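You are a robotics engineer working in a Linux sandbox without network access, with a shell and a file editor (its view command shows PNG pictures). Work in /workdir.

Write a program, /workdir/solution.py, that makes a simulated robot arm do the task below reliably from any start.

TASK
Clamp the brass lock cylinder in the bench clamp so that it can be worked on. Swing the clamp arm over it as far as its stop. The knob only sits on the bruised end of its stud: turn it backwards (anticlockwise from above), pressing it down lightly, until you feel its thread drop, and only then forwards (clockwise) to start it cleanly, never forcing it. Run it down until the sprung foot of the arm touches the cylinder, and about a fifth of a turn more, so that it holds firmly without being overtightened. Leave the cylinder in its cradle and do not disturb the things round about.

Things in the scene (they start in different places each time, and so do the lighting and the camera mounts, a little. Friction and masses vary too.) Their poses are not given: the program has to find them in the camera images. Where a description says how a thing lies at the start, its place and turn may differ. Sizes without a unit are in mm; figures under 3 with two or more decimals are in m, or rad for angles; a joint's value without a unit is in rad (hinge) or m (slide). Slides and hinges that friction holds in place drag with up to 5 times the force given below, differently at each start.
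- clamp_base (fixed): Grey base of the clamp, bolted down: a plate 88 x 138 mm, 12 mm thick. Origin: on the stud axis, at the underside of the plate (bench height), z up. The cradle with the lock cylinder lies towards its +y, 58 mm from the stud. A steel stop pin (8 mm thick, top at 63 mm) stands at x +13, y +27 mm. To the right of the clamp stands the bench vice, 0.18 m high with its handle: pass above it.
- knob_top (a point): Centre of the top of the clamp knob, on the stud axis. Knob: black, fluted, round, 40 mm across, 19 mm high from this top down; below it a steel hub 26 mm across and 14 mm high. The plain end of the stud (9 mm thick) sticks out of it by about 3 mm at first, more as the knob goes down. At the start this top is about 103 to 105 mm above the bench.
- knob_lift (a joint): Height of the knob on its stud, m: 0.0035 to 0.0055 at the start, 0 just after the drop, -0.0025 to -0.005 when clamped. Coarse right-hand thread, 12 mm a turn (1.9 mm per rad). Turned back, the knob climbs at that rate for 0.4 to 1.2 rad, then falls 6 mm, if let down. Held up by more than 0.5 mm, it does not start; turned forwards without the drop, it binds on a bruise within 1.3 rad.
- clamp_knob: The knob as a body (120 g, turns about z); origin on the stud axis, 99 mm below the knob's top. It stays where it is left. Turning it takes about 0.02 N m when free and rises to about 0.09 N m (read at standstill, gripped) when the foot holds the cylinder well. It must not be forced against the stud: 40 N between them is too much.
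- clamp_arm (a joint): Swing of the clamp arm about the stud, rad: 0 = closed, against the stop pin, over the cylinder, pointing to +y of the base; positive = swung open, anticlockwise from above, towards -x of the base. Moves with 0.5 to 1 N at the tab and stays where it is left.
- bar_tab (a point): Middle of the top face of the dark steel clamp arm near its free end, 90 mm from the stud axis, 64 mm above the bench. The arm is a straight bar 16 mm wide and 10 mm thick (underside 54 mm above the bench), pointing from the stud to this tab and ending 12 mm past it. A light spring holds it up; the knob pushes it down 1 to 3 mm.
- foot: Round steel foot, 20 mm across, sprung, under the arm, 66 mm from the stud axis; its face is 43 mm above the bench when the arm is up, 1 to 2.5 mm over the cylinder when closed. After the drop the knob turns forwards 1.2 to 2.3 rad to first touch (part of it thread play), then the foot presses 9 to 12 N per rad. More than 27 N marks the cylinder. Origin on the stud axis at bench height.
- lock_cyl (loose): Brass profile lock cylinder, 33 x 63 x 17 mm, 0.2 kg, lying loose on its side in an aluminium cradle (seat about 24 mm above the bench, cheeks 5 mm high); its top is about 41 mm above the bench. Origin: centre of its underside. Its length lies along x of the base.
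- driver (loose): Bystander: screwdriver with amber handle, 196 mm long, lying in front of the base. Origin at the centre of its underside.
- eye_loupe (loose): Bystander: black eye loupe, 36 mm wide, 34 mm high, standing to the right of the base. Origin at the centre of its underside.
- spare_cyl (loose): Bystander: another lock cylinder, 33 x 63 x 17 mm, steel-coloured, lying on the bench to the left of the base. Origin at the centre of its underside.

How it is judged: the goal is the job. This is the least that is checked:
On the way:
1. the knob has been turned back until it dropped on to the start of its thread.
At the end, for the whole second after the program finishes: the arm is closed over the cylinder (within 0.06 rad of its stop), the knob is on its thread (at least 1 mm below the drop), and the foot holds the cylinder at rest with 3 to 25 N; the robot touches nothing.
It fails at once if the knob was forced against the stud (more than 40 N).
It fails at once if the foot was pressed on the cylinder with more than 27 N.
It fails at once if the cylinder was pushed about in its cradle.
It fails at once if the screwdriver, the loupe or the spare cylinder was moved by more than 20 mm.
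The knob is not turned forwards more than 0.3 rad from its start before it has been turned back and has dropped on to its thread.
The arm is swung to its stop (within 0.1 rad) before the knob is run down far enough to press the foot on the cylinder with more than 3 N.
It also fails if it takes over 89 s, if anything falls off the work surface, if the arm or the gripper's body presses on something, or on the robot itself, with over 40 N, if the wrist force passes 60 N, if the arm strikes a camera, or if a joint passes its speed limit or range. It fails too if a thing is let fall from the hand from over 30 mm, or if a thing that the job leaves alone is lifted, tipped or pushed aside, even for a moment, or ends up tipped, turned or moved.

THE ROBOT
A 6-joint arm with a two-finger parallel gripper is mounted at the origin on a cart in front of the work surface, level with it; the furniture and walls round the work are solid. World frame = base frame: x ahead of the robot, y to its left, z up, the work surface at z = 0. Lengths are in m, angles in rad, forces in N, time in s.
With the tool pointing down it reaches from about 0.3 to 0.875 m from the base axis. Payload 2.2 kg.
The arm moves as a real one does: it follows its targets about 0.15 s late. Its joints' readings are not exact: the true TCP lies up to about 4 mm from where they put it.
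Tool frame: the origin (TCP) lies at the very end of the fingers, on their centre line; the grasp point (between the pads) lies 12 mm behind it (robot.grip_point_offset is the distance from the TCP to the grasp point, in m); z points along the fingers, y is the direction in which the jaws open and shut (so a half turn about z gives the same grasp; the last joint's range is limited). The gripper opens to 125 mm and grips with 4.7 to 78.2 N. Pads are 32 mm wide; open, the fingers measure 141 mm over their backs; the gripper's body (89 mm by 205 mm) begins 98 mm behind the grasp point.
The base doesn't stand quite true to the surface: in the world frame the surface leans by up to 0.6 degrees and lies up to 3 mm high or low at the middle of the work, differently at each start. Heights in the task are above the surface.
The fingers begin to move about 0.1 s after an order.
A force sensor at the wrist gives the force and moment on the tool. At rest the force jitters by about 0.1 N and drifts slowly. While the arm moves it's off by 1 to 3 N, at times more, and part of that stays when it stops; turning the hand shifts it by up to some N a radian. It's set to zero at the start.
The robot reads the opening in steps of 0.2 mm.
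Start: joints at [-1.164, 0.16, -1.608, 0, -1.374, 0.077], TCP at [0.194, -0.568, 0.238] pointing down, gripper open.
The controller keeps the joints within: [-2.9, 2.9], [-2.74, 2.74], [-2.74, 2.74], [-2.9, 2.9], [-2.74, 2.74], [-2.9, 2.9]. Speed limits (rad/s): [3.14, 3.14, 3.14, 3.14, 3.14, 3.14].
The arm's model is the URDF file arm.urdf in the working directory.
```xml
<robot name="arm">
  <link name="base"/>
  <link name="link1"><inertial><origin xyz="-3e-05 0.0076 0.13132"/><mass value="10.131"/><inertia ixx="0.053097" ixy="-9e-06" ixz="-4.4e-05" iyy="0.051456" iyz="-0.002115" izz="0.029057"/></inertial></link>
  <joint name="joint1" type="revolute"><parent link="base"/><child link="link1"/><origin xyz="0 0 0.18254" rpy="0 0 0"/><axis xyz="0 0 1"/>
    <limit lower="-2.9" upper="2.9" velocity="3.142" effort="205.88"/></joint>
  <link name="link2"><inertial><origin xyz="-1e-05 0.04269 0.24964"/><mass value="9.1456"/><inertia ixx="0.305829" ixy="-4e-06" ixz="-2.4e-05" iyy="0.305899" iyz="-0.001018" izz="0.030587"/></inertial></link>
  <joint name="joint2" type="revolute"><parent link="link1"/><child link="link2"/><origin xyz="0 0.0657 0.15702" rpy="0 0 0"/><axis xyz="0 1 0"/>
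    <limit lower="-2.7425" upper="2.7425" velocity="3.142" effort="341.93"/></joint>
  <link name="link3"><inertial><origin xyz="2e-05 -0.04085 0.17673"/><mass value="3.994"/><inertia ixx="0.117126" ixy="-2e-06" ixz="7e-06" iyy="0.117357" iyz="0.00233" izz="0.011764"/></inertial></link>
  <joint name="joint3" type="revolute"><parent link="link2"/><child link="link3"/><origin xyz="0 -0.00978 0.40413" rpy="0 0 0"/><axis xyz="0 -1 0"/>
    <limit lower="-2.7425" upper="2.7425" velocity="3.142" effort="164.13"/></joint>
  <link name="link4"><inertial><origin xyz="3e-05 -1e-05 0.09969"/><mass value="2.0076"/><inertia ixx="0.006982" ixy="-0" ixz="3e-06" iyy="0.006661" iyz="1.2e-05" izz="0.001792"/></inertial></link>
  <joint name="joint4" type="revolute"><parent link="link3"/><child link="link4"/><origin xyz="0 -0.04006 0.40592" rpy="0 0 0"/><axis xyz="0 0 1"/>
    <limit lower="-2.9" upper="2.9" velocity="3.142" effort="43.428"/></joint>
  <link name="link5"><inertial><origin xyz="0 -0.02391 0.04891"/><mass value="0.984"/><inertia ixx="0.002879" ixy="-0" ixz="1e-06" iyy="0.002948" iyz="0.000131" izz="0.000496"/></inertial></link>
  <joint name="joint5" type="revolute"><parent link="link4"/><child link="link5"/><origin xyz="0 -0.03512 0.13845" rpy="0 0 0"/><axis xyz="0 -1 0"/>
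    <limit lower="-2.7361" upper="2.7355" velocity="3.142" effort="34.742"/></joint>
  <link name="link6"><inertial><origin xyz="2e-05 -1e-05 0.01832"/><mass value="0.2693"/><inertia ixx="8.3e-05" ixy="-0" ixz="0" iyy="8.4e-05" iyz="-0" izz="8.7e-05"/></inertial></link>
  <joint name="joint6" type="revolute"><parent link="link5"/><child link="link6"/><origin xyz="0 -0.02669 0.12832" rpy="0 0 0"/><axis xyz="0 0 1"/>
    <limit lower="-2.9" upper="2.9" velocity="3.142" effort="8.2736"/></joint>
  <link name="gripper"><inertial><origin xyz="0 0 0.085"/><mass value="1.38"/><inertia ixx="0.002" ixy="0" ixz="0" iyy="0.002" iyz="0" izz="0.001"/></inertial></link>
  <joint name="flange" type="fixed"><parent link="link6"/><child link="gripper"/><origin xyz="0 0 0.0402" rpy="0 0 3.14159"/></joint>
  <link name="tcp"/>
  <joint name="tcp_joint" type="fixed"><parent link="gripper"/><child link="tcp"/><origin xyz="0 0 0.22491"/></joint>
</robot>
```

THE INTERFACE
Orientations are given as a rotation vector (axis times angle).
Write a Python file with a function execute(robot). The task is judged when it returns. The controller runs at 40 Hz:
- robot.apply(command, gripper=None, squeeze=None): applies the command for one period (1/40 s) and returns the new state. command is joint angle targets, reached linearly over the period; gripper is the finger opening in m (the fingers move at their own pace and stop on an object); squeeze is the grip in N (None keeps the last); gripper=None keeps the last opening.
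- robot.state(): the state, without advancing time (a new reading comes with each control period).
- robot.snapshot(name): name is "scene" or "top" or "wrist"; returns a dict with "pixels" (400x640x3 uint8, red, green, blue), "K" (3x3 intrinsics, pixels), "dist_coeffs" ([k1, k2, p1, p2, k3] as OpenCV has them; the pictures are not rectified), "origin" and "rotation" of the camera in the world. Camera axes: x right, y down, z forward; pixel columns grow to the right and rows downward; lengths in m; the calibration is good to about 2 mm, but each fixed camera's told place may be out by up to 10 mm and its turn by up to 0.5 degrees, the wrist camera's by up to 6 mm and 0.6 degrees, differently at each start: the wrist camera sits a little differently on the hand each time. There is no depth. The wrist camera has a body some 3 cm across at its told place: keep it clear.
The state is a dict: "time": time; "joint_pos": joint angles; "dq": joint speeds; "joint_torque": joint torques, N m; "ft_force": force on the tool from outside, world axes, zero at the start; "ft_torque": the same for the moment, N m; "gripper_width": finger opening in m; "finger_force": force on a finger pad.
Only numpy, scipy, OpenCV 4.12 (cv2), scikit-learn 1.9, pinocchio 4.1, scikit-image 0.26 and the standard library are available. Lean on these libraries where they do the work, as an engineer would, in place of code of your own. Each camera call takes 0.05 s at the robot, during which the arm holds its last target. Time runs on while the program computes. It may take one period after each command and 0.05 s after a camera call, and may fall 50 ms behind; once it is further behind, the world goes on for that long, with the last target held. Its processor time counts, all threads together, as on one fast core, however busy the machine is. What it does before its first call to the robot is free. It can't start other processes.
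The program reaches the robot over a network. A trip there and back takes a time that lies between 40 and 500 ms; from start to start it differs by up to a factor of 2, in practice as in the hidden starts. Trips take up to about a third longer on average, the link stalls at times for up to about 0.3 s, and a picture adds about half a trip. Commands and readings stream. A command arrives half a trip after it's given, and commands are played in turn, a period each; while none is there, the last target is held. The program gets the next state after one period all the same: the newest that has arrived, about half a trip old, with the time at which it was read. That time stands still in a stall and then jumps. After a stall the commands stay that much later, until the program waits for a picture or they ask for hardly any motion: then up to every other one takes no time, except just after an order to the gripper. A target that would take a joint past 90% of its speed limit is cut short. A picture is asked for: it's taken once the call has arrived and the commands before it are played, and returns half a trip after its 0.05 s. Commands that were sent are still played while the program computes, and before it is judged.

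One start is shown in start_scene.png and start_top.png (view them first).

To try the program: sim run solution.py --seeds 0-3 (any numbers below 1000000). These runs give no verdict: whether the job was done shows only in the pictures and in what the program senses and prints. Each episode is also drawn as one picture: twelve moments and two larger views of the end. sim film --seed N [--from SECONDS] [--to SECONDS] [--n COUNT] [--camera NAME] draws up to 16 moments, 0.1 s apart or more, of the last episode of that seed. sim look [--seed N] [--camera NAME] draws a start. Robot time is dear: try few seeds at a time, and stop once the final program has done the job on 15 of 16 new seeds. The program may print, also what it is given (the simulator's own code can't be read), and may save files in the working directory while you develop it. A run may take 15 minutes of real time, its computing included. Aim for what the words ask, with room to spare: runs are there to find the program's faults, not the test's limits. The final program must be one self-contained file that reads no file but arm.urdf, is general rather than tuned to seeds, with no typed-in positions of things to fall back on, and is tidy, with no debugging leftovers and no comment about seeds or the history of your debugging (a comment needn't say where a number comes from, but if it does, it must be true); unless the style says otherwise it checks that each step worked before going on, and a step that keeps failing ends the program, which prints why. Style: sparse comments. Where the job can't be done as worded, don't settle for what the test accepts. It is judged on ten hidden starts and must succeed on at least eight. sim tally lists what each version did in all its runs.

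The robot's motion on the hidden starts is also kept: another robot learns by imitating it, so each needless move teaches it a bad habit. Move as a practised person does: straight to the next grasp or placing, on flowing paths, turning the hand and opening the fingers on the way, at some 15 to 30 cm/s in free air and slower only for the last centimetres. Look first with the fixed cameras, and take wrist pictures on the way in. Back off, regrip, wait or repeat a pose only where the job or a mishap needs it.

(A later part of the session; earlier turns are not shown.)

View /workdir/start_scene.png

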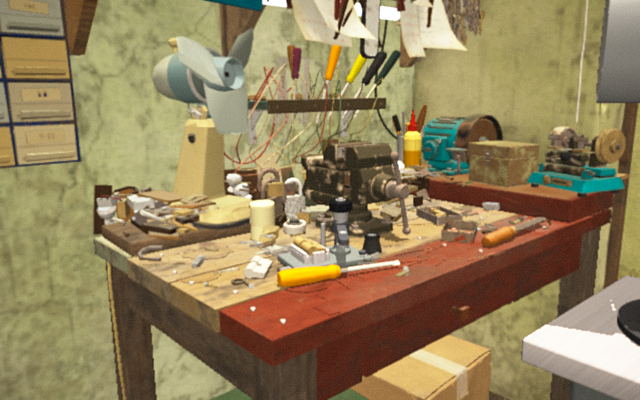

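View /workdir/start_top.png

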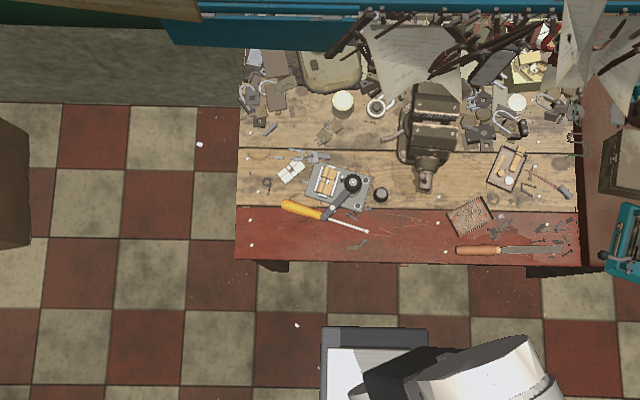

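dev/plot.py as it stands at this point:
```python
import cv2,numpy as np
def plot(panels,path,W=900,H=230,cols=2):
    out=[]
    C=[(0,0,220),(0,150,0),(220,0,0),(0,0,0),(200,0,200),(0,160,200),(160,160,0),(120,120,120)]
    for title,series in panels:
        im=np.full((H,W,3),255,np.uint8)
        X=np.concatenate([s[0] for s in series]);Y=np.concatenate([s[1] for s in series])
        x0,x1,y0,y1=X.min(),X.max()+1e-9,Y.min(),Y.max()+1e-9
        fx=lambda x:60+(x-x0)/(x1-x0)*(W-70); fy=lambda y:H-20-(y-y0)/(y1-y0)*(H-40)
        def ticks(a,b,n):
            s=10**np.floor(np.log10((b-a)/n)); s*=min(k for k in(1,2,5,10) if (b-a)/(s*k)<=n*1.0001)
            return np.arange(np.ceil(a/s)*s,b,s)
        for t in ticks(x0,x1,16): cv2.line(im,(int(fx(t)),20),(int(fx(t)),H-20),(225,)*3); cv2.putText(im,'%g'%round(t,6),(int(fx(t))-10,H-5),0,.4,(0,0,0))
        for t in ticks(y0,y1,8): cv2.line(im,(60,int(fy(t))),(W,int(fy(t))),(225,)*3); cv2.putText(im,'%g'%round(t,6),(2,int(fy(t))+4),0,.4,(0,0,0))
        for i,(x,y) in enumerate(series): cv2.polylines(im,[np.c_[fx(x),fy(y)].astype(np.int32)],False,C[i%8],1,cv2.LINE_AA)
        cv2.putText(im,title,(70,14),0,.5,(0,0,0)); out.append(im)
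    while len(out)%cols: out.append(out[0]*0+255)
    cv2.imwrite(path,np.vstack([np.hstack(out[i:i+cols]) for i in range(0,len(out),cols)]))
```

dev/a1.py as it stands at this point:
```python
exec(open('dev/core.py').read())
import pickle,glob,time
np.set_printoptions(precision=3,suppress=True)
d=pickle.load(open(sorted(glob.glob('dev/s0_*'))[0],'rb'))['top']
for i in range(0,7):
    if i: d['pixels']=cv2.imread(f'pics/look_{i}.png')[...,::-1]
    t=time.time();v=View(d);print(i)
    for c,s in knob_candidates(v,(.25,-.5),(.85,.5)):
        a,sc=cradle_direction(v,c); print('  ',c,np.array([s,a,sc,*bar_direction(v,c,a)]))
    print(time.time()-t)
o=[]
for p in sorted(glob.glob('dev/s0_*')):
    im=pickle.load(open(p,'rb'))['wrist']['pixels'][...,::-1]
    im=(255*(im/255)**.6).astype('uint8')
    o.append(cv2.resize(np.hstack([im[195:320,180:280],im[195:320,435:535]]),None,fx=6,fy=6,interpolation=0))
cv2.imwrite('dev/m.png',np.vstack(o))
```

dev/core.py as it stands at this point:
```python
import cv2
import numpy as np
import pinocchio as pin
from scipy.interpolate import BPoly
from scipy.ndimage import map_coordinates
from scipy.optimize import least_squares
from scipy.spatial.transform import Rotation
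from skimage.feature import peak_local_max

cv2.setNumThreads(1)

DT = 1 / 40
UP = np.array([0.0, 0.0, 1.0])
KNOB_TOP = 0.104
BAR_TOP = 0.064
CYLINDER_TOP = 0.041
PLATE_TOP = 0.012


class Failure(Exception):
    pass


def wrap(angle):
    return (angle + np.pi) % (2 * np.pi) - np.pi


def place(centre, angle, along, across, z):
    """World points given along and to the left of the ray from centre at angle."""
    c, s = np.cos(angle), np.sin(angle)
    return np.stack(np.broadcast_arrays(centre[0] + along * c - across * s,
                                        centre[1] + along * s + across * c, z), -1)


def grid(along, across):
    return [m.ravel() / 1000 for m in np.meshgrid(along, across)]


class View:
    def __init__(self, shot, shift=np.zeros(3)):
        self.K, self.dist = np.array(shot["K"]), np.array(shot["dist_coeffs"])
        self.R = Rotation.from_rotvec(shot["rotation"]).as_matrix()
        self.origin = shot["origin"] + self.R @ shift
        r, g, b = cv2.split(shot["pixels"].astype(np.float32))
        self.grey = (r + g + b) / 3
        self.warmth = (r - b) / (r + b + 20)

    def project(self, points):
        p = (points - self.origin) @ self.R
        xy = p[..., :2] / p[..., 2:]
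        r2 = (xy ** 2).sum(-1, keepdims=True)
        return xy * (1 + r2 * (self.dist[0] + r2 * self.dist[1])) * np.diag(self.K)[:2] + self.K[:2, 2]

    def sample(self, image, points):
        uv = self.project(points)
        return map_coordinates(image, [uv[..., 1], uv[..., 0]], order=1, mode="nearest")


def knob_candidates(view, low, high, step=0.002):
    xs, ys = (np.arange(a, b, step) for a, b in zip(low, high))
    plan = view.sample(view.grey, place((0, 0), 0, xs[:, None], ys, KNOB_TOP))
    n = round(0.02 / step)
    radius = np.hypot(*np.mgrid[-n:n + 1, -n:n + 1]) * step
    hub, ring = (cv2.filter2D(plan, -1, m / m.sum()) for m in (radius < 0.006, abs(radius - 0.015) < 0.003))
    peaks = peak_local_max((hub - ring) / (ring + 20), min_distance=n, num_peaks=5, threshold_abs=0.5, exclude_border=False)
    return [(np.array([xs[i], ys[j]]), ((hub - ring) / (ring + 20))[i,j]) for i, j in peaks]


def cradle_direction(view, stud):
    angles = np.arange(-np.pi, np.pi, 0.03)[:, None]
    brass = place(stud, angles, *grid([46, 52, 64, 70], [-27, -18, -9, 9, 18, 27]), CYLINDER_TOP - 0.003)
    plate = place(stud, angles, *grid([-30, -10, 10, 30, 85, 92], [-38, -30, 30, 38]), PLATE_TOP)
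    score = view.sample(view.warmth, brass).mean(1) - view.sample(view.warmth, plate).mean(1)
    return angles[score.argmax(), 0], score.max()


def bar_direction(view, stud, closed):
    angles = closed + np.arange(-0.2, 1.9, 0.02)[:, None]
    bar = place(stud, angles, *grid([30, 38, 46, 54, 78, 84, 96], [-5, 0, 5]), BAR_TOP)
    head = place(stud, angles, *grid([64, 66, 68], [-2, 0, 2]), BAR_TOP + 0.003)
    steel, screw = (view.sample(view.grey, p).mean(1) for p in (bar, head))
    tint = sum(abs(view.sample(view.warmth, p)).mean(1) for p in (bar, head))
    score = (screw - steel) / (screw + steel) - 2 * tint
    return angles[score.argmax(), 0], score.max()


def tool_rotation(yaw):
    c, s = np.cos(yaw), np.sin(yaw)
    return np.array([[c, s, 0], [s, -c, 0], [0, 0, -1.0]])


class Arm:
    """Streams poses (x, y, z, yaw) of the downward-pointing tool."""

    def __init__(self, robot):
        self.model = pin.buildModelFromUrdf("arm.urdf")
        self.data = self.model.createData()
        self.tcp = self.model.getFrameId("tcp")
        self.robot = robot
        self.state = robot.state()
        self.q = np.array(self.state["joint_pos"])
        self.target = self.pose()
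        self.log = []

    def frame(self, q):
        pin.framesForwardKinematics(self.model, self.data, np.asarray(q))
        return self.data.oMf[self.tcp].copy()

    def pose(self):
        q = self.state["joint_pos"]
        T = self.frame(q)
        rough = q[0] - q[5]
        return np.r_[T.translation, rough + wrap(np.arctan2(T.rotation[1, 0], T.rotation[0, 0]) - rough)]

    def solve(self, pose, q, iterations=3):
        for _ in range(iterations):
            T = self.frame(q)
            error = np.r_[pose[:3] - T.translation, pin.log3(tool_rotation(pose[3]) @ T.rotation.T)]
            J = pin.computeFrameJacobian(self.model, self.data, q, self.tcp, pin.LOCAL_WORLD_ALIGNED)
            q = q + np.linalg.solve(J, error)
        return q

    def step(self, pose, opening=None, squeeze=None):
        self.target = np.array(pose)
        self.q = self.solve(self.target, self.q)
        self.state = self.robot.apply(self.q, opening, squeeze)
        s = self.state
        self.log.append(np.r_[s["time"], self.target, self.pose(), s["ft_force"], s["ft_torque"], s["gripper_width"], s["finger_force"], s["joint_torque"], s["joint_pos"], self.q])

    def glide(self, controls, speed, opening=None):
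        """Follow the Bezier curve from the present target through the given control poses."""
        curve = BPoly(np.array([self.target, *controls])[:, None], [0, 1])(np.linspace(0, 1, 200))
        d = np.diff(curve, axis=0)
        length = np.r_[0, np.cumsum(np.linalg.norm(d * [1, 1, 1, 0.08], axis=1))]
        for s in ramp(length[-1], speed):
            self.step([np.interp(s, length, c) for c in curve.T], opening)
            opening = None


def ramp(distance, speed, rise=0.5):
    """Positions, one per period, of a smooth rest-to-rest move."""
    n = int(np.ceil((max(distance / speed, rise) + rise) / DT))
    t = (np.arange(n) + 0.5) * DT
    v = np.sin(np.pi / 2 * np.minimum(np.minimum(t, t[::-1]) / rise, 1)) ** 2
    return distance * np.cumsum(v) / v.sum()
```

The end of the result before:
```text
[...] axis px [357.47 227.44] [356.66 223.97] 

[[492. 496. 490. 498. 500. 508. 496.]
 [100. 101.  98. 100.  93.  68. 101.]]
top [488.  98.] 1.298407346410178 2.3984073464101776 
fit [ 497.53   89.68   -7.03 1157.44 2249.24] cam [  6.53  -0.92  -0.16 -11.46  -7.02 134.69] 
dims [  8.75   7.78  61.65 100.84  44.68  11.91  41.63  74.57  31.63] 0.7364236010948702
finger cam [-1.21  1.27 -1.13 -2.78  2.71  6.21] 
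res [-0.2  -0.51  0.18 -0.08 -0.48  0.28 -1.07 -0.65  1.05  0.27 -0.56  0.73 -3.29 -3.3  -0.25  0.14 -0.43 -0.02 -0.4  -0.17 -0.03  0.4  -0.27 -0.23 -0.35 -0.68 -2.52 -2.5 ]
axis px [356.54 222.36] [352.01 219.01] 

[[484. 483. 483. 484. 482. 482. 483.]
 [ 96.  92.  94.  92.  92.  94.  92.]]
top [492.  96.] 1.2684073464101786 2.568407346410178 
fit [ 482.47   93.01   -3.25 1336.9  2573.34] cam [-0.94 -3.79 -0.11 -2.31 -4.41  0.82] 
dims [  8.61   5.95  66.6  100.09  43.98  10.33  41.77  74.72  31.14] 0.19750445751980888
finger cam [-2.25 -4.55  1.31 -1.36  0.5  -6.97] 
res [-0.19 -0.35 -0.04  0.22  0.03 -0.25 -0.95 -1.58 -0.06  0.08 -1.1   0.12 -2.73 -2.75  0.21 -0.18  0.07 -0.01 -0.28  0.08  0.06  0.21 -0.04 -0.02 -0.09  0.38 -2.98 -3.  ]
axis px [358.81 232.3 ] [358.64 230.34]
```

```bash
cd /workdir; sed -i 's/k-.03,k+.03/k-.022,k+.022/; s/h=.014$/h=.0150/' dev/a3.py; python3 dev/a3.py | grep -v mount;  sed -i 's/h=.0150$/h=.0147/' dev/a3.py; python3 dev/a3.py | grep -A2 finger
```

```text
[[494. 494. 468. 450. 474. 470. 494.]
 [103.  78.  90. 103.  87.  85.  78.]]
top [472.  82.] 1.598407346410176 2.5784073464101755 
fit [ 474.59   89.19   -0.45 1645.3  2599.03] cam [  0.96  -0.48  -0.1   -1.03 -20.46 -42.76] 
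dims [  8.61   6.16  64.64 103.33  43.98  10.2   45.37  77.09  31.86] 0.9346448886060549
finger cam [-0.91 -0.68  5.43 -2.44  1.59  1.77] 
res [-0.36  0.44  0.17 -0.09 -0.44  0.3  -1.07  0.9   0.28 -0.72  0.53  0.12 -0.2  -0.19 -0.45  0.06  0.37 -0.29  0.18 -0.3   0.09  0.92  0.59  0.49  0.87 -0.25  0.22 -0.1 ]
axis px [357.49 226.35] [360.23 227.56] 

[[492. 496. 509. 497. 498. 493. 496.]
 [100. 101. 119. 100.  91.  91. 101.]]
top [488.  98.] 1.298407346410178 2.3984073464101776 
fit [ 495.38   95.48   -2.14 1293.1  2351.22] cam [-0.47  3.07  0.12  2.49 -0.46  9.01] 
dims [  8.46   8.39  74.65 108.19  43.99   8.04  41.2   73.65  31.25] 0.30991348173011596
finger cam [-1.93  2.62 -1.11 -0.41  5.72  6.97] 
res [-0.14 -0.31  0.24 -0.06 -0.4   0.37 -0.91 -0.33  1.31  0.49 -0.56  0.7  -0.44 -0.43 -0.25  0.1  -0.33 -0.03  0.37 -0.14  0.01  0.43 -0.24  0.07 -0.07 -0.5   0.11  0.14]
axis px [356.55 221.16] [356.82 221.59] 

[[484. 482. 484. 484. 483. 483. 483.]
 [ 96.  89.  94.  92.  92.  94.  92.]]
top [492.  96.] 1.2684073464101786 2.568407346410178 
fit [ 482.47   93.01   -3.25 1336.9  2573.34] cam [-0.94 -3.79 -0.11 -2.31 -4.41  0.82] 
dims [  8.61   5.95  66.6  100.09  43.98  10.33  41.77  74.72  31.14] 0.19749362865121
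finger cam [-1.71 -3.67  1.12 -0.47 -1.76 -5.37] 
res [-0.15 -0.28  0.24  0.26  0.06 -0.22 -0.24 -1.73  0.48  0.54 -1.17  0.54 -0.08 -0.09  0.23 -0.28  0.01  0.35 -0.28  0.08  0.08  0.34  0.14  0.16  0.12  0.52 -0.19 -0.35]
axis px [358.84 231.22] [358.64 230.34] 

finger cam [-1.14 -1.1   5.63 -3.94  2.74  1.75] 
res [-0.45  0.38  0.11 -0.18 -0.52  0.24 -1.3   0.67  0.07 -0.89  0.34 -0.06 -0.88 -0.87 -0.47  0.03  0.32 -0.31  0.13 -0.48 -0.15  0.66  0.34  0.24  0.61 -0.5  -0.46 -0.78]
axis px [357.47 226.49] [360.23 227.56] 
--
finger cam [-1.39  2.06 -1.04 -2.28  3.47  6.89] 
res [-0.2  -0.42  0.17 -0.12 -0.49  0.3  -1.09 -0.5   1.11  0.32 -0.58  0.75 -1.17 -1.16 -0.32  0.04 -0.41 -0.09  0.24 -0.22 -0.13  0.3  -0.39 -0.22 -0.4  -0.76 -0.64 -0.65]
axis px [356.56 221.35] [356.82 221.59] 
--
finger cam [-2.14 -3.83  1.34 -0.88 -0.04 -7.01] 
res [-0.2  -0.36  0.07  0.21  0.03 -0.25 -0.75 -2.07  0.08  0.43 -1.51  0.18 -0.59 -0.61  0.21 -0.3  -0.03  0.29 -0.35 -0.01 -0.07  0.22  0.02  0.04 -0.04  0.47 -1.01 -1.18]
axis px [358.85 231.4 ] [358.64 230.34]
```

```bash
cd /workdir; cat > dev/vision.py <<'E'
"""Swing the bench clamp shut, start its knob on the thread and tighten it on the lock cylinder."""
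from typing import NamedTuple

import cv2
import numpy as np
import pinocchio as pin
from scipy.interpolate import BPoly
from scipy.ndimage import map_coordinates
from scipy.optimize import least_squares
from scipy.spatial.transform import Rotation
from skimage.feature import peak_local_max

cv2.setNumThreads(1)

DT = 1 / 40

KNOB_TOP = 0.104
WASHER_RADIUS = 0.0086
BAR_TOP = 0.064
BAR_HALF_WIDTH = 0.008
SCREW_REACH = 0.066
SCREW_RADIUS = 0.006
SCREW_TOP = 0.066
PAD_HALF_WIDTH = 0.015
LEAD = 0.012 / (2 * np.pi)
#CONST

class Failure(Exception):
    pass


class Clamp(NamedTuple):
    """Foot of the stud, and the world headings of the cradle and of the clamp arm."""
    x: float
    y: float
    z: float
    closed: float
    bar: float

    def point(self, heading, along, left, height):
        return place(self[:2], heading, along, left, self.z + height)


def wrap(angle):
    return (angle + np.pi) % (2 * np.pi) - np.pi


def place(centre, heading, along, left, z):
    c, s = np.cos(heading), np.sin(heading)
    return np.stack(np.broadcast_arrays(centre[0] + along * c - left * s,
                                        centre[1] + along * s + left * c, z), -1)


def grid_mm(along, left):
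    return [m.ravel() / 1000 for m in np.meshgrid(along, left)]


# Vision

class View:
    def __init__(self, shot, correction=pin.SE3.Identity()):
        self.K, self.distortion = np.array(shot["K"]), np.array(shot["dist_coeffs"])
        told = pin.SE3(Rotation.from_rotvec(shot["rotation"]).as_matrix(), np.array(shot["origin"]))
        self.pose = told * correction
        r, g, b = cv2.split(shot["pixels"].astype(np.float32))
        self.grey = (r + g + b) / 3
        self.light = np.sqrt(self.grey)
        self.warmth = (r - b) / (r + b + 20)

    def project(self, points, correction=pin.SE3.Identity()):
        pose = self.pose * correction
        p = (points - pose.translation) @ pose.rotation
        xy = p[..., :2] / p[..., 2:]
        k1, k2, _, _, k3 = self.distortion
        radial = np.polyval([k3, k2, k1, 1], (xy ** 2).sum(-1, keepdims=True))
        return xy * radial * np.diag(self.K)[:2] + self.K[:2, 2]

    def sample(self, image, points):
        return pixels_at(image, self.project(points))

    def edges(self, image, points, outward, reach, correction=pin.SE3.Identity()):
        """Pixel of the steepest fall of the image along each outward normal, and that normal."""
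        uv = self.project(points, correction)
        normal = self.project(points + 1e-4 * outward, correction) - uv
        normal /= np.linalg.norm(normal, axis=1, keepdims=True)
        steps = np.arange(-reach - 1, reach + 1.01, 0.25)
        profile = pixels_at(image, uv[:, None] + steps[:, None] * normal[:, None])
        fall = profile[:, :-8] - profile[:, 8:]
        offsets = steps[4:-4]
        weight = np.maximum(fall - 0.7 * fall.max(1, keepdims=True), 1e-9)
        weight *= abs(offsets - offsets[fall.argmax(1), None]) < 1.6
        return uv + normal * (weight @ offsets / weight.sum(1))[:, None], normal


def pixels_at(image, uv):
    return map_coordinates(image, [uv[..., 1], uv[..., 0]], order=1, mode="nearest")


def calibrate_wrist(view, tool, opening):
    """Correction to the told pose of the wrist camera, from the outline of the finger pads."""
    points, outward = [], []
    h = PAD_HALF_WIDTH
    for side in (-1, 1):
        y = side * opening / 2
        for a, b, normal, n in (((-0.012, y, 0), (0.012, y, 0), (0, -side, 0), 14),
                                ((-h, y, -0.003), (-h, y, -0.025), (-1, 0, 0), 10),
                                ((h, y + side * 0.0008, 0), (h, y + side * 0.002, 0), (1, 0, 0), 4)):
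            points.extend(np.linspace(a, b, n))
            outward.extend([normal] * n)
    points = np.array(points) @ tool.rotation.T + tool.translation
    outward = np.array(outward) @ tool.rotation.T
    twist = np.zeros(6)
    for reach in (16, 6, 2.5):
        uv, normal = view.edges(-view.light, points, outward, reach, pin.exp6(twist))
        fit = least_squares(lambda x: np.r_[((view.project(points, pin.exp6(x)) - uv) * normal).sum(1), x / 0.007],
                            twist, loss="soft_l1", f_scale=0.5, x_scale=0.01, ftol=1e-3)
        twist = fit.x
    if np.median(abs(fit.fun)) > 1 or np.linalg.norm(twist[:3]) > 0.014:
        raise Failure("the finger pads cannot be made out in the wrist picture")
    return pin.exp6(twist)


def knob_candidates(view, low, high, step):
    """Places that look like a bright washer in a black knob, each with its contrast."""
    xs, ys = (np.arange(a - 0.02, b + 0.02, step) for a, b in zip(low, high))
    plan = view.sample(view.grey, place((0, 0), 0, xs[:, None], ys, KNOB_TOP))
    n = round(0.018 / step)
    radius = np.hypot(*np.mgrid[-n:n + 1, -n:n + 1]) * step
    disc, ring = radius < 0.0075, abs(radius - 0.014) < 0.003
    washer, rim = (cv2.filter2D(plan, -1, m / m.sum()) for m in (disc, ring))
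    rim = (2 * rim + cv2.dilate(plan, ring.astype(np.uint8))) / 3
    contrast = (washer - rim) / (washer + rim + 10)
    peaks = peak_local_max(contrast, min_distance=n, num_peaks=6, threshold_abs=0.1)
    return [((xs[i], ys[j]), contrast[i, j]) for i, j in peaks]


def cradle_heading(view, stud):
    headings = np.arange(-np.pi, np.pi, 0.03)[:, None]
    brass = place(stud, headings, *grid_mm([46, 52, 64, 70], [-27, -18, -9, 9, 18, 27]), 0.038)
    plate = place(stud, headings, *grid_mm([-30, -10, 10, 30, 85, 92], [-38, -30, 30, 38]), 0.012)
    score = view.sample(view.warmth, brass).mean(1) - view.sample(view.warmth, plate).mean(1)
    return headings[score.argmax(), 0], score.max()


def bar_heading(view, stud, closed):
    headings = closed + np.arange(-0.1, 1.9, 0.02)[:, None]
    bar = place(stud, headings, *grid_mm([30, 38, 46, 54, 78, 84, 96], [-5, 0, 5]), BAR_TOP)
    head = place(stud, headings, *grid_mm([63, 66, 69], [-3, 0, 3]), SCREW_TOP)
    steel, screw = (view.sample(view.grey, p).mean(1) for p in (bar, head))
    tint = view.sample(view.warmth, np.concatenate([bar, head], 1)).std(1)
    score = (screw - steel) / (screw + steel + 10) - 2 * tint
    return headings[score.argmax(), 0], score.max()


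def outline(clamp):
    """Edge points and normals of the clamp: first those seen by brightness, then those seen by colour."""
    turn = np.linspace(0, 2 * np.pi, 24, endpoint=False)
    radial = place((0, 0), turn, 1, 0, 0)
    washer = clamp.point(0, 0, 0, KNOB_TOP) + WASHER_RADIUS * radial
    screw = clamp.point(clamp.bar, SCREW_REACH, 0, SCREW_TOP) + SCREW_RADIUS * radial
    return (np.vstack([washer, screw, clamp.point(clamp.closed, *BASE_EDGES[:3])]),
            np.vstack([radial, radial, place((0, 0), clamp.closed, *BASE_EDGES[3:], 0)]))


def fit_clamp(views, clamp):
    """Fit the outline to the views; None unless each part of it is matched in the last one."""
    for reach in (5, 3, 2):
        points, normals = outline(clamp)
        found = [[np.vstack(pair) for pair in zip(v.edges(v.light, points[:48], normals[:48], reach),
                                                  v.edges(v.warmth, points[48:], normals[48:], reach))]
                 for v in views]

        def misfit(x):
            model = outline(Clamp(*x))[0]
            return np.concatenate([[x[2] / 0.004]] + [((v.project(model) - uv) * normal).sum(1)
                                                      for v, (uv, normal) in zip(views, found)])

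        fit = least_squares(misfit, clamp, loss="cauchy", f_scale=reach / 3, ftol=1e-3,
                            x_scale=[0.001, 0.001, 0.003, 0.02, 0.02])
        clamp = Clamp(*fit.x)
    matched = np.split(abs(fit.fun[-len(points):]) < 1.2, [24, 48])
    return clamp if min(part.mean() for part in matched) > 0.45 else None


def find_clamp(view):
    guesses = []
    for stud, contrast in knob_candidates(view, (0.28, -0.5), (0.86, 0.5), 0.002):
        closed, cradle_score = cradle_heading(view, stud)
        bar, bar_score = bar_heading(view, stud, closed)
        guesses.append((contrast + 4 * cradle_score + bar_score, Clamp(*stud, 0, closed, bar)))
    for _, guess in sorted(guesses, reverse=True):
        if clamp := fit_clamp([view], guess):
            return clamp._replace(z=0)
    raise Failure("the clamp cannot be found in the top picture")


def refind_clamp(view, rough):
    centre = np.array(rough[:2])
    for stud, _ in knob_candidates(view, centre - 0.03, centre + 0.03, 0.001):
        if clamp := fit_clamp([view], Clamp(*stud, *rough[2:])):
            return clamp
    raise Failure("the clamp cannot be found in the wrist picture")
E
python3 - <<'E'
s=open('/workdir/dev/vision.py').read()
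s=s.replace("#CONST\n",'''
# Sides of the cylinder and the plate: along, left, height, and the normal from the warm colour to the grey.
BASE_EDGES = np.vstack([np.linspace((*a, z, *normal), (*b, z, *normal), 10) for a, b, z, normal in (
    ((0.0745, -0.028), (0.0745, 0.028), 0.033, (1, 0)),
    ((0.0417, -0.028), (0.0417, 0.028), 0.033, (-1, 0)),
    ((0.045, 0.0312), (0.071, 0.0312), 0.037, (0, 1)),
    ((0.045, -0.0312), (0.071, -0.0312), 0.037, (0, -1)),
    ((0.1, -0.04), (0.1, 0.04), 0.01, (-1, 0)),
    ((0.03, 0.044), (0.096, 0.044), 0.01, (0, -1)),
    ((0.0, -0.044), (0.096, -0.044), 0.01, (0, 1)))]).T
#CONST

''')
open('/workdir/dev/vision.py','w').write(s)
E
cat > dev/a4.py <<'E'
exec(open('dev/vision.py').read().replace("    return clamp if min","    print('   match',np.array([p.mean() for p in matched]),end=' ')\n    return clamp if min"))
import pickle,glob,time
np.set_printoptions(precision=2,suppress=True,linewidth=200)
m=pin.buildModelFromUrdf('arm.urdf');D=m.createData();f=m.getFrameId('tcp')
def fk(q):
    pin.framesForwardKinematics(m,D,q);return D.oMf[f].copy()
for path in sorted(glob.glob('dev/s1_*')):
    sh,L,_=pickle.load(open(path,'rb'))
    t=time.time();c=find_clamp(View(sh[0][1]));print('top',1e3*np.array(c),time.time()-t)
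    t=time.time();C=calibrate_wrist(View(sh[1][1]),fk(sh[1][2]['joint_pos']),sh[1][2]['gripper_width']);print(1e3*pin.log6(C).vector,time.time()-t)
    for s in sh[3:]:
        t=time.time()
        try: r=refind_clamp(View(s[1],C),c);print(1e3*np.array(r),round(time.time()-t,3))
        except Failure as e: print(e)
d=pickle.load(open(sorted(glob.glob('dev/s0_*'))[0],'rb'))['top']
for i in range(1,7):
    d['pixels']=cv2.imread(f'pics/look_{i}.png')[...,::-1];print(1e3*np.array(find_clamp(View(d))))
E
python3 dev/a4.py
```

```text
   match [1.   1.   0.97] top [ 474.69   80.82    0.   1623.64 2571.3 ] 0.08554410934448242
[-0.55 -0.32  5.63 -0.99  0.44  3.08] 0.01708841323852539
   match [1.   1.   0.86] [ 471.44   88.04   -6.82 1640.37 2575.6 ] 0.025
   match [1.   1.   0.81] [ 471.57   87.99   -6.88 1641.49 2575.13] 0.028
   match [1.   1.   0.96] [ 471.16   88.17   -7.52 1627.1  2574.45] 0.025
   match [1.   1.   0.96] [ 471.15   88.16   -7.5  1627.19 2574.29] 0.027
   match [1.   1.   0.87] [ 471.47   88.41   -7.77 1631.38 2578.34] 0.024
   match [1.   1.   0.97] [ 471.1    88.21   -7.39 1626.95 2573.55] 0.024
   match [1.  1.  0.8] [ 471.54   88.3    -5.71 1619.58 2575.07] 0.024
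   match [1.   0.62 0.64] [ 471.22   89.61   -9.33 1616.67 2595.88] 0.023
   match [1.   1.   0.96] [ 471.16   88.18   -7.53 1626.63 2574.06] 0.025
   match [1.   1.   0.99] top [ 488.61   97.7     0.   1277.43 2388.11] 0.0743412971496582
[-0.55  2.99 -1.19  0.45 -0.12  5.3 ] 0.014913797378540039
   match [1.   1.   0.79] [ 496.16   95.17   -1.71 1317.77 2422.7 ] 0.021
   match [1.   1.   0.79] [ 496.12   95.1    -1.71 1315.19 2421.16] 0.023
   match [1.   1.   0.96] [ 494.99   94.67   -3.02 1293.47 2420.82] 0.024
   match [1.   1.   0.96] [ 495.01   94.67   -3.12 1293.24 2421.7 ] 0.022
   match [1.  1.  0.8] [ 495.52   95.29   -1.9  1300.29 2420.01] 0.019
   match [1.   1.   0.97] [ 494.79   94.72   -3.16 1292.51 2422.38] 0.02
   match [1.   1.   0.74] [ 494.61   95.68   -2.52 1287.37 2423.8 ] 0.02
   match [1.   0.54 0.67] [ 495.36   95.4    -0.47 1293.69 2405.06] 0.019
   match [1.   1.   0.96] [ 494.99   94.69   -3.15 1293.35 2421.35] 0.023
   match [1. 1. 1.] top [ 491.32   95.78    0.   1335.56 2566.46] 0.06926918029785156
[-1.64 -3.13  1.31  1.58 -1.66 -3.69] 0.01720452308654785
   match [1.   1.   0.81] [ 482.03   94.11   -2.81 1355.79 2579.22] 0.019
   match [1.   1.   0.86] [ 481.84   93.82   -2.52 1354.14 2575.76] 0.019
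   match [1.   1.   0.97] [ 482.65   93.27   -4.43 1339.99 2580.04] 0.019
   match [1.   1.   0.96] [ 482.62   93.3    -4.28 1339.71 2578.8 ] 0.018
   match [1.  1.  0.9] [ 482.15   93.15   -3.22 1347.38 2577.55] 0.018
   match [1.   1.   0.96] [ 482.66   93.22   -4.41 1338.83 2580.33] 0.021
   match [1.  1.  0.8] [ 482.65   92.75   -4.47 1328.41 2579.65] 0.019
   match [1.   1.   0.87] [ 482.27   93.01   -4.6  1344.47 2580.63] 0.019
   match [1.   1.   0.96] [ 482.65   93.29   -4.28 1340.42 2579.16] 0.019
   match [1.   1.   0.99] [ 482.24  166.34    0.   1786.63 2801.84]
   match [1. 1. 1.] [ 475.96   94.84    0.   1367.68 2574.44]
   match [1.   1.   0.97] [ 461.94   84.33    0.   1635.29 2565.4 ]
   match [1.   1.   0.97] [ 452.65  106.37    0.   1315.21 2403.05]
   match [1.   1.   0.97] [ 478.09  175.22    0.   1579.07 2764.53]
   match [1.   1.   0.94] [ 522.51  141.27    0.   1476.34 2343.37]
```

```bash
cd /workdir; cat > dev/motion.py <<'E'


# Motion

def tool_rotation(yaw):
    c, s = np.cos(yaw), np.sin(yaw)
    return np.array([[c, s, 0], [s, -c, 0], [0, 0, -1.0]])


def ease(x):
    return np.sin(np.pi / 2 * np.clip(x, 0, 1)) ** 2


def bezier(*controls):
    return BPoly(np.array(controls)[:, None], [0, 1])(np.linspace(0, 1, 150))


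class Arm:
    """Streams poses (x, y, z, yaw) of the downward-pointing tool."""

    def __init__(self, robot):
        self.model = pin.buildModelFromUrdf("arm.urdf")
        self.data = self.model.createData()
        self.tcp = self.model.getFrameId("tcp")
        self.robot = robot
        self.state = robot.state()
        self.history = [self.state]
        self.q = np.array(self.state["joint_pos"])
        self.target = self.pose()
        self.bias = np.zeros((3, 6))

    def frame(self, q):
        pin.framesForwardKinematics(self.model, self.data, np.asarray(q))
        return self.data.oMf[self.tcp].copy()

    def pose(self):
        q = self.state["joint_pos"]
        tool = self.frame(q)
        rough = q[0] - q[5]
        return np.r_[tool.translation, rough + wrap(np.arctan2(*tool.rotation[1::-1, 0]) - rough)]

    def step(self, pose, opening=None, squeeze=None):
        self.target = np.array(pose)
        for _ in range(3):
            tool = self.frame(self.q)
            error = np.r_[pose[:3] - tool.translation, pin.log3(tool_rotation(pose[3]) @ tool.rotation.T)]
            jacobian = pin.computeFrameJacobian(self.model, self.data, self.q, self.tcp, pin.LOCAL_WORLD_ALIGNED)
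            self.q = self.q + np.linalg.solve(jacobian, error)
        self.state = self.robot.apply(self.q, opening, squeeze)
        if self.state["time"] > self.history[-1]["time"]:
            self.history.append(self.state)

    def hold(self, seconds, opening=None, squeeze=None):
        for _ in range(round(seconds / DT)):
            self.step(self.target, opening, squeeze)
            opening = squeeze = None

    def follow(self, path, speed, end_speed=0.0, opening=None):
        """Run along a dense path from rest; speed is a limit, for all of it or for each point."""
        gaps = np.linalg.norm(np.diff(path, axis=0) * [1, 1, 1, 0.06], axis=1) + 1e-9
        v = np.broadcast_to(speed, len(path)).copy()
        v[0], v[-1] = 0, end_speed
        for i in range(len(gaps)):
            v[i + 1] = min(v[i + 1], np.sqrt(v[i] ** 2 + 2 * ACCELERATION * gaps[i]))
            v[-i - 2] = min(v[-i - 2], np.sqrt(v[-i - 1] ** 2 + 2 * ACCELERATION * gaps[-i - 1]))
        length = np.r_[0, np.cumsum(gaps)]
        times = np.r_[0, np.cumsum(2 * gaps / (v[1:] + v[:-1]))]
        ticks = np.linspace(0, times[-1], int(np.ceil(times[-1] / DT)) + 1)[1:]
        for s in CubicHermiteSpline(times, length, v)(ticks):
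            self.step(np.array([np.interp(s, length, c) for c in path.T]), opening)
            opening = None

    def learn_bias(self):
        """Fit the wrist sensor's zero, which varies with yaw, to the readings so far."""
        basis, readings = sensor_rows(self.history)
        self.bias = np.linalg.lstsq(basis, readings, rcond=None)[0]

    def tare(self, count):
        self.bias[0, :3] += self.wrench(count)[:3]

    def wrench(self, count=1):
        basis, readings = sensor_rows(self.history[-count:])
        return (readings - basis @ self.bias).mean(0)


def sensor_rows(states):
    yaw = np.array([s["joint_pos"][0] - s["joint_pos"][5] for s in states])
    return (np.c_[np.ones_like(yaw), np.cos(yaw), np.sin(yaw)],
            np.array([np.r_[s["ft_force"], s["ft_torque"]] for s in states]))
E
cat > dev/exp.py <<'E'
from scipy.interpolate import CubicHermiteSpline
ACCELERATION=.6
OPENING=.06
UP=np.array([0,0,1.,0])
def pushing_pose(clamp, heading):
    return np.r_[clamp.point(heading, 0.094, BAR_HALF_WIDTH - OPENING / 2, 0.05), heading]

def execute(robot):
    arm=Arm(robot)
    rough=find_clamp(View(robot.snapshot('top')))
    C=calibrate_wrist(View(robot.snapshot('wrist')),arm.frame(arm.q),arm.state['gripper_width'])
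    tab=pushing_pose(rough,rough.bar+.1)
    look=np.r_[tab[:2]+(arm.target-tab)[:2]*.08,.19,rough.bar-.55]
    arm.follow(bezier(arm.target,look+(arm.target-look)*.2+.06*UP,look),.32,opening=OPENING)
    v1=View(robot.snapshot('wrist'),C);c=refind_clamp(v1,rough);print(rough,c)
    tab=pushing_pose(c,c.bar+.1)
    arm.follow(bezier(arm.target,tab+.07*UP,tab+.04*UP,tab),.2)
    arm.learn_bias()
    arm.follow(np.array([pushing_pose(c,h) for h in np.linspace(c.bar+.1,c.closed+.05,80)]),.15,.005)
    h=c.closed+.05
    for i in range(70):
        h-=.05*DT;arm.step(pushing_pose(c,h))
        f=arm.wrench(2)[:2]@[-np.sin(h),np.cos(h)]
        if f>7:break
    print('stop',h-c.closed,f)
    above=np.r_[c.point(0,0,0,KNOB_TOP+.02),1.3]
    arm.follow(bezier(arm.target,pushing_pose(c,h+.1)+.005*UP,pushing_pose(c,h+.05)+.1*UP,above+.01*UP,above),.2)
    v2=View(robot.snapshot('wrist'),C);c=refind_clamp(v2,c._replace(bar=c.closed));print(c)
    g=np.r_[c.point(0,0,0,KNOB_TOP-.02),1.3]
    arm.follow(bezier(arm.target,g+.025*UP,g),.1)
    arm.hold(.5);arm.tare(8)
    arm.hold(1.2,.03,10)
    print('w',arm.state['gripper_width'],arm.wrench(5))
    def comply(rate,press,gz=1e-4):
        F=arm.wrench(2)
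        arm.step(arm.target+DT*np.r_[1e-4*F[:2],LEAD*rate+gz*(F[2]-press),rate])
    for i in range(80):comply(0,5)
    n=0
    for i in range(125):
        comply(.5*ease(i/10),5)
        n=n+1 if arm.wrench(2)[2]<1.5 else 0
        if n>3:break
    print('back',arm.target[3]-1.3)
    for i in range(120):
        comply(0,5,8e-4)
        if arm.wrench(2)[2]>3:break
    for i in range(40):comply(0,5)
    if arm.pose()[2]<g[2]-.002:
        for i in range(150):comply(-.8*ease(i/10)*ease((150-i)/10),4)
    arm.hold(.8)
    arm.hold(.6,OPENING)
    arm.follow(bezier(arm.target,arm.target+.05*UP),.15)
E
cat > dev/rec.py <<'E'


import pickle as _pk, time as _t
_execute=execute
class _Rec:
    def __init__(s,r): s.r=r;s.log=[];s.shots=[];s.grip_point_offset=r.grip_point_offset
    def state(s): return s.r.state()
    def apply(s,q,g=None,sq=None):
        st=s.r.apply(q,g,sq);s.log.append((np.array(q),st));return st
    def snapshot(s,n):
        p=s.r.snapshot(n);s.shots.append((n,p,s.r.state()));return p
def execute(robot):
    r=_Rec(robot)
    try:_execute(r)
    finally:
        n='dev/logs/r_%d.pk'%int(_t.time()*1000);print('LOG',n)
        _pk.dump((r.log,r.shots),open('/workdir/'+n,'wb'))
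E
cat > dev/show.py <<'E'
from plot import *
import pickle,sys,re,pinocchio as pin
from scipy.ndimage import uniform_filter1d as uf
m=pin.buildModelFromUrdf('arm.urdf');D=m.createData();f=m.getFrameId('tcp')
def pose(q):
    pin.framesForwardKinematics(m,D,q);return np.r_[D.oMf[f].translation,q[0]-q[5]]
def load(p):
    log,shots=pickle.load(open(p,'rb'))
    g=lambda k:np.array([s[k] for _,s in log])
    d=dict(t=g('time'),C=np.array([pose(q) for q,_ in log]),P=np.array([pose(q) for q in g('joint_pos')]),W=np.c_[g('ft_force'),g('ft_torque')],w=g('gripper_width'),ff=g('finger_force'),tau=g('joint_torque'),dq=g('dq'),q=g('joint_pos'),shots=shots)
    y=d['P'][:,3];B=np.c_[y*0+1,np.cos(y),np.sin(y)];n=np.argmax(d['P'][:,2]<.08)
    d['W']=d['W']-B@np.linalg.lstsq(B[:n],d['W'][:n],rcond=None)[0];d['n']=n
    return d
def files(out='dev/out.txt'): return re.findall(r'LOG (\S+)',open(out).read())
if __name__=='__main__':
  Pn=[]
  F=files()
  for i in (map(int,sys.argv[1:]) if sys.argv[1:] else range(len(F))):
    d=load(F[i]);t,C,P,W=d['t'],d['C'],d['P'],d['W'];k0=np.argmax(d['w']<.05) or len(t)-1;k=slice(k0-25,None);s=slice(d['n'],k0-25)
    y=P[:,3];fn=-W[:,0]*np.sin(y)+W[:,1]*np.cos(y);fr=W[:,0]*np.cos(y)+W[:,1]*np.sin(y);z0=P[k0,2]
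    Pn+=[('swing Fn Fr Fz, mm meas, cmd',[(t[s],fn[s]),(t[s],fr[s]),(t[s],W[s,2])]+[(t[s],(90*(A[s,3]-y[s][fn[s].argmax()])).clip(-3,10)) for A in(P,C)]),
      ('F xyz, finger, w',[(t[k],W[k,j]) for j in range(3)]+[(t[k],d['ff'][k]),(t[k],(1e3*d['w'][k]-40).clip(-5,10))]),
      ('x y z meas, cmd',[(t[k],(1e3*(A[k,j]-P[k0,j])).clip(-15,4)) for A in(P,C) for j in range(3)]+[(t[k],y[k])]),
      ('Tz, tau6',[(t[k],uf(W[k,5],3)),(t[k],uf(d['tau'][k,5]-.15*np.sign(d['tau'][k,5]),3).clip(-.1,.3))])]
  plot(Pn,'dev/p.png',W=950 if len(Pn)<=8 else 490,H=330,cols=2 if len(Pn)<=8 else 4)
E
mkdir -p dev/logs; cat dev/vision.py dev/motion.py dev/exp.py dev/rec.py > dev/p2.py; sim run dev/p2.py --seeds 2-3 | tee dev/out.txt; python3 dev/show.py
```

View /workdir/dev/p.png

```text
seed 2: ran (24.48 s, 0.08 s of it while the program computed)
  peaks (forces smoothed over 0.04 s; joint_speed as a share of its limit): {'wrist_N': 57.6, 'joint_speed': 0.87}
  printed:
    Clamp(x=np.float64(0.49132482542242606), y=np.float64(0.09577663431248078), z=0, closed=np.float64(1.3355621977387027), bar=np.float64(2.566463660014084)) Clamp(x=np.float64(0.52033728807364), y=np.float64(0.10597004759924956), z=np.float64(-0.0034614388992813927), closed=np.float64(1.2635716672537818), bar=np.float64(2.613507682766738))
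    stop -0.03749999999999809 -0.30872388344147933
    Clamp(x=np.float64(0.5478632768922337), y=np.float64(0.10221966280098393), z=np.float64(0.0037864239489415878), closed=np.float64(1.1925045677852144), bar=np.float64(1.2123353770008682))
    w 0.029987 [ 0.10592754 -0.06039374 -0.14749341 -0.02458472 -0.00182046 -0.00258098]
    back 0.00407588273148396
    LOG dev/logs/r_1799218250162.pk
seed 3: stopped at 3.26 s: the program stopped with an error, or used up its computing time (3.26 s, 0.07 s of it while the program computed)
  peaks (forces smoothed over 0.04 s; joint_speed as a share of its limit): {'wrist_N': 1.01, 'joint_speed': 0.32}
  printed:
    Traceback (most recent call last):
      File "/workdir/dev/p2.py", line 368, in execute
        try:_execute(r)
            ~~~~~~~~^^^
      File "/workdir/dev/p2.py", line 317, in execute
        v1=View(robot.snapshot('wrist'),C);c=refind_clamp(v1,rough);print(rough,c)
                                             ~~~~~~~~~~~~^^^^^^^^^^
      File "/workdir/dev/p2.py", line 213, in refind_clamp
        raise Failure("the clamp cannot be found in the wrist picture")
    program.Failure: the clamp cannot be found in the wrist picture
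    LOG dev/logs/r_1799218217980.pk
seed 2 drawn, picture: /workdir/pics/film_7_2.png
seed 3 drawn, picture: /workdir/pics/film_7_3.png
2 run
```

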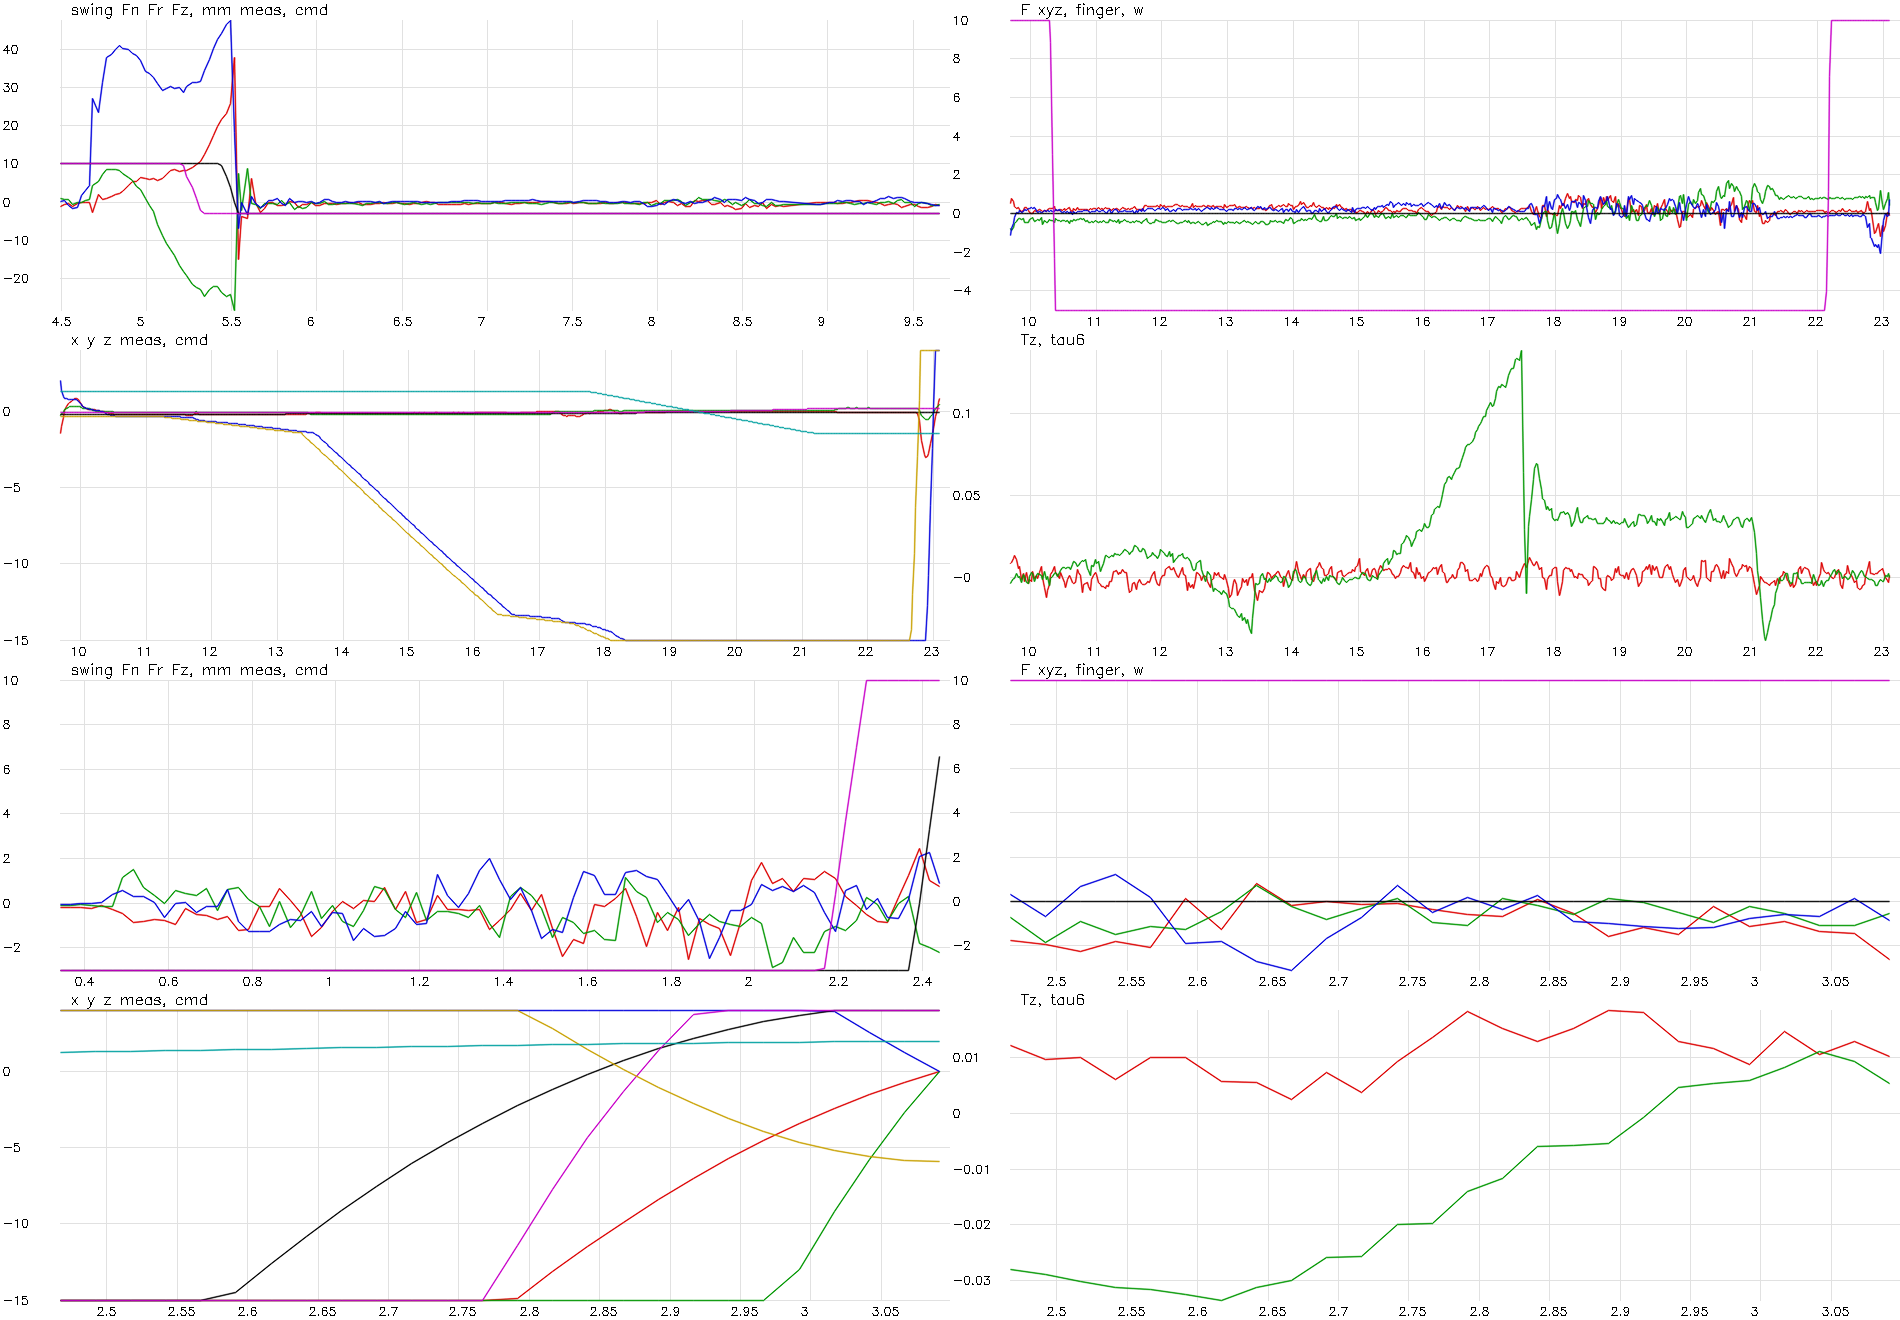

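```bash
cd /workdir; cat > dev/a5.py <<'E'
exec(open('dev/vision.py').read().replace("    return clamp if min","    print('   match',np.array([p.mean() for p in matched]),end=' ')\n    return clamp if min"))
import pickle,glob,time,show
np.set_printoptions(precision=2,suppress=True,linewidth=200)
m=pin.buildModelFromUrdf('arm.urdf');D=m.createData();f=m.getFrameId('tcp')
def fk(q):
    pin.framesForwardKinematics(m,D,q);return D.oMf[f].copy()
o=[]
for path in show.files():
    log,sh=pickle.load(open(path,'rb'))
    c=find_clamp(View(sh[0][1]));print('top',1e3*np.array(c))
    C=calibrate_wrist(View(sh[1][1]),fk(sh[1][2]['joint_pos']),sh[1][2]['gripper_width']);print(1e3*pin.log6(C).vector)
    for s in sh[2:]:
        T=fk(s[2]['joint_pos']);print('tcp',1e3*T.translation,'mount',1e3*T.actInv(s[1]['origin']),s[2]['time'],s[2]['dq'])
        v=View(s[1],C);im=s[1]['pixels'][...,::-1].copy()
        for u in v.project(outline(c)[0]): cv2.circle(im,tuple(map(int,u)),1,(0,255,0),-1)
        o.append(im)
        try: r=refind_clamp(v,c);print(1e3*np.array(r))
        except Failure as e: print(e)
cv2.imwrite('dev/m.png',np.hstack(o))
E
python3 dev/a5.py
```

View /workdir/dev/m.png

```text
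   match [1. 1. 1.] top [ 491.32   95.78    0.   1335.56 2566.46]
[-1.7  -3.2   1.35  1.27 -1.33 -3.4 ]
tcp [398.65  98.61 191.83] mount [  64.93  -26.33 -208.15] 3.3667 [ 0.05  0.07  0.02 -0.    0.04 -0.09]
   match [0.5  0.71 0.63] [ 521.64  105.61   -4.96 1261.05 2608.06]
tcp [520.42 107.47 121.93] mount [  72.23  -23.27 -209.13] 8.9083 [-0.03 -0.   -0.06  0.    0.05 -0.04]
   match [0.67 0.42 0.51]    match [0.71 0.58 0.6 ] [ 467.59  117.34   -8.18 1329.98 2563.4 ]
   match [1.   1.   0.97] top [ 474.69   80.82    0.   1623.64 2571.3 ]
[-0.72 -0.28  5.71 -0.86  0.79  3.12]
tcp [382.85  84.2  191.37] mount [  65.07  -26.11 -207.81] 3.2333 [ 0.06  0.07  0.02 -0.    0.04 -0.09]
the clamp cannot be found in the wrist picture
```

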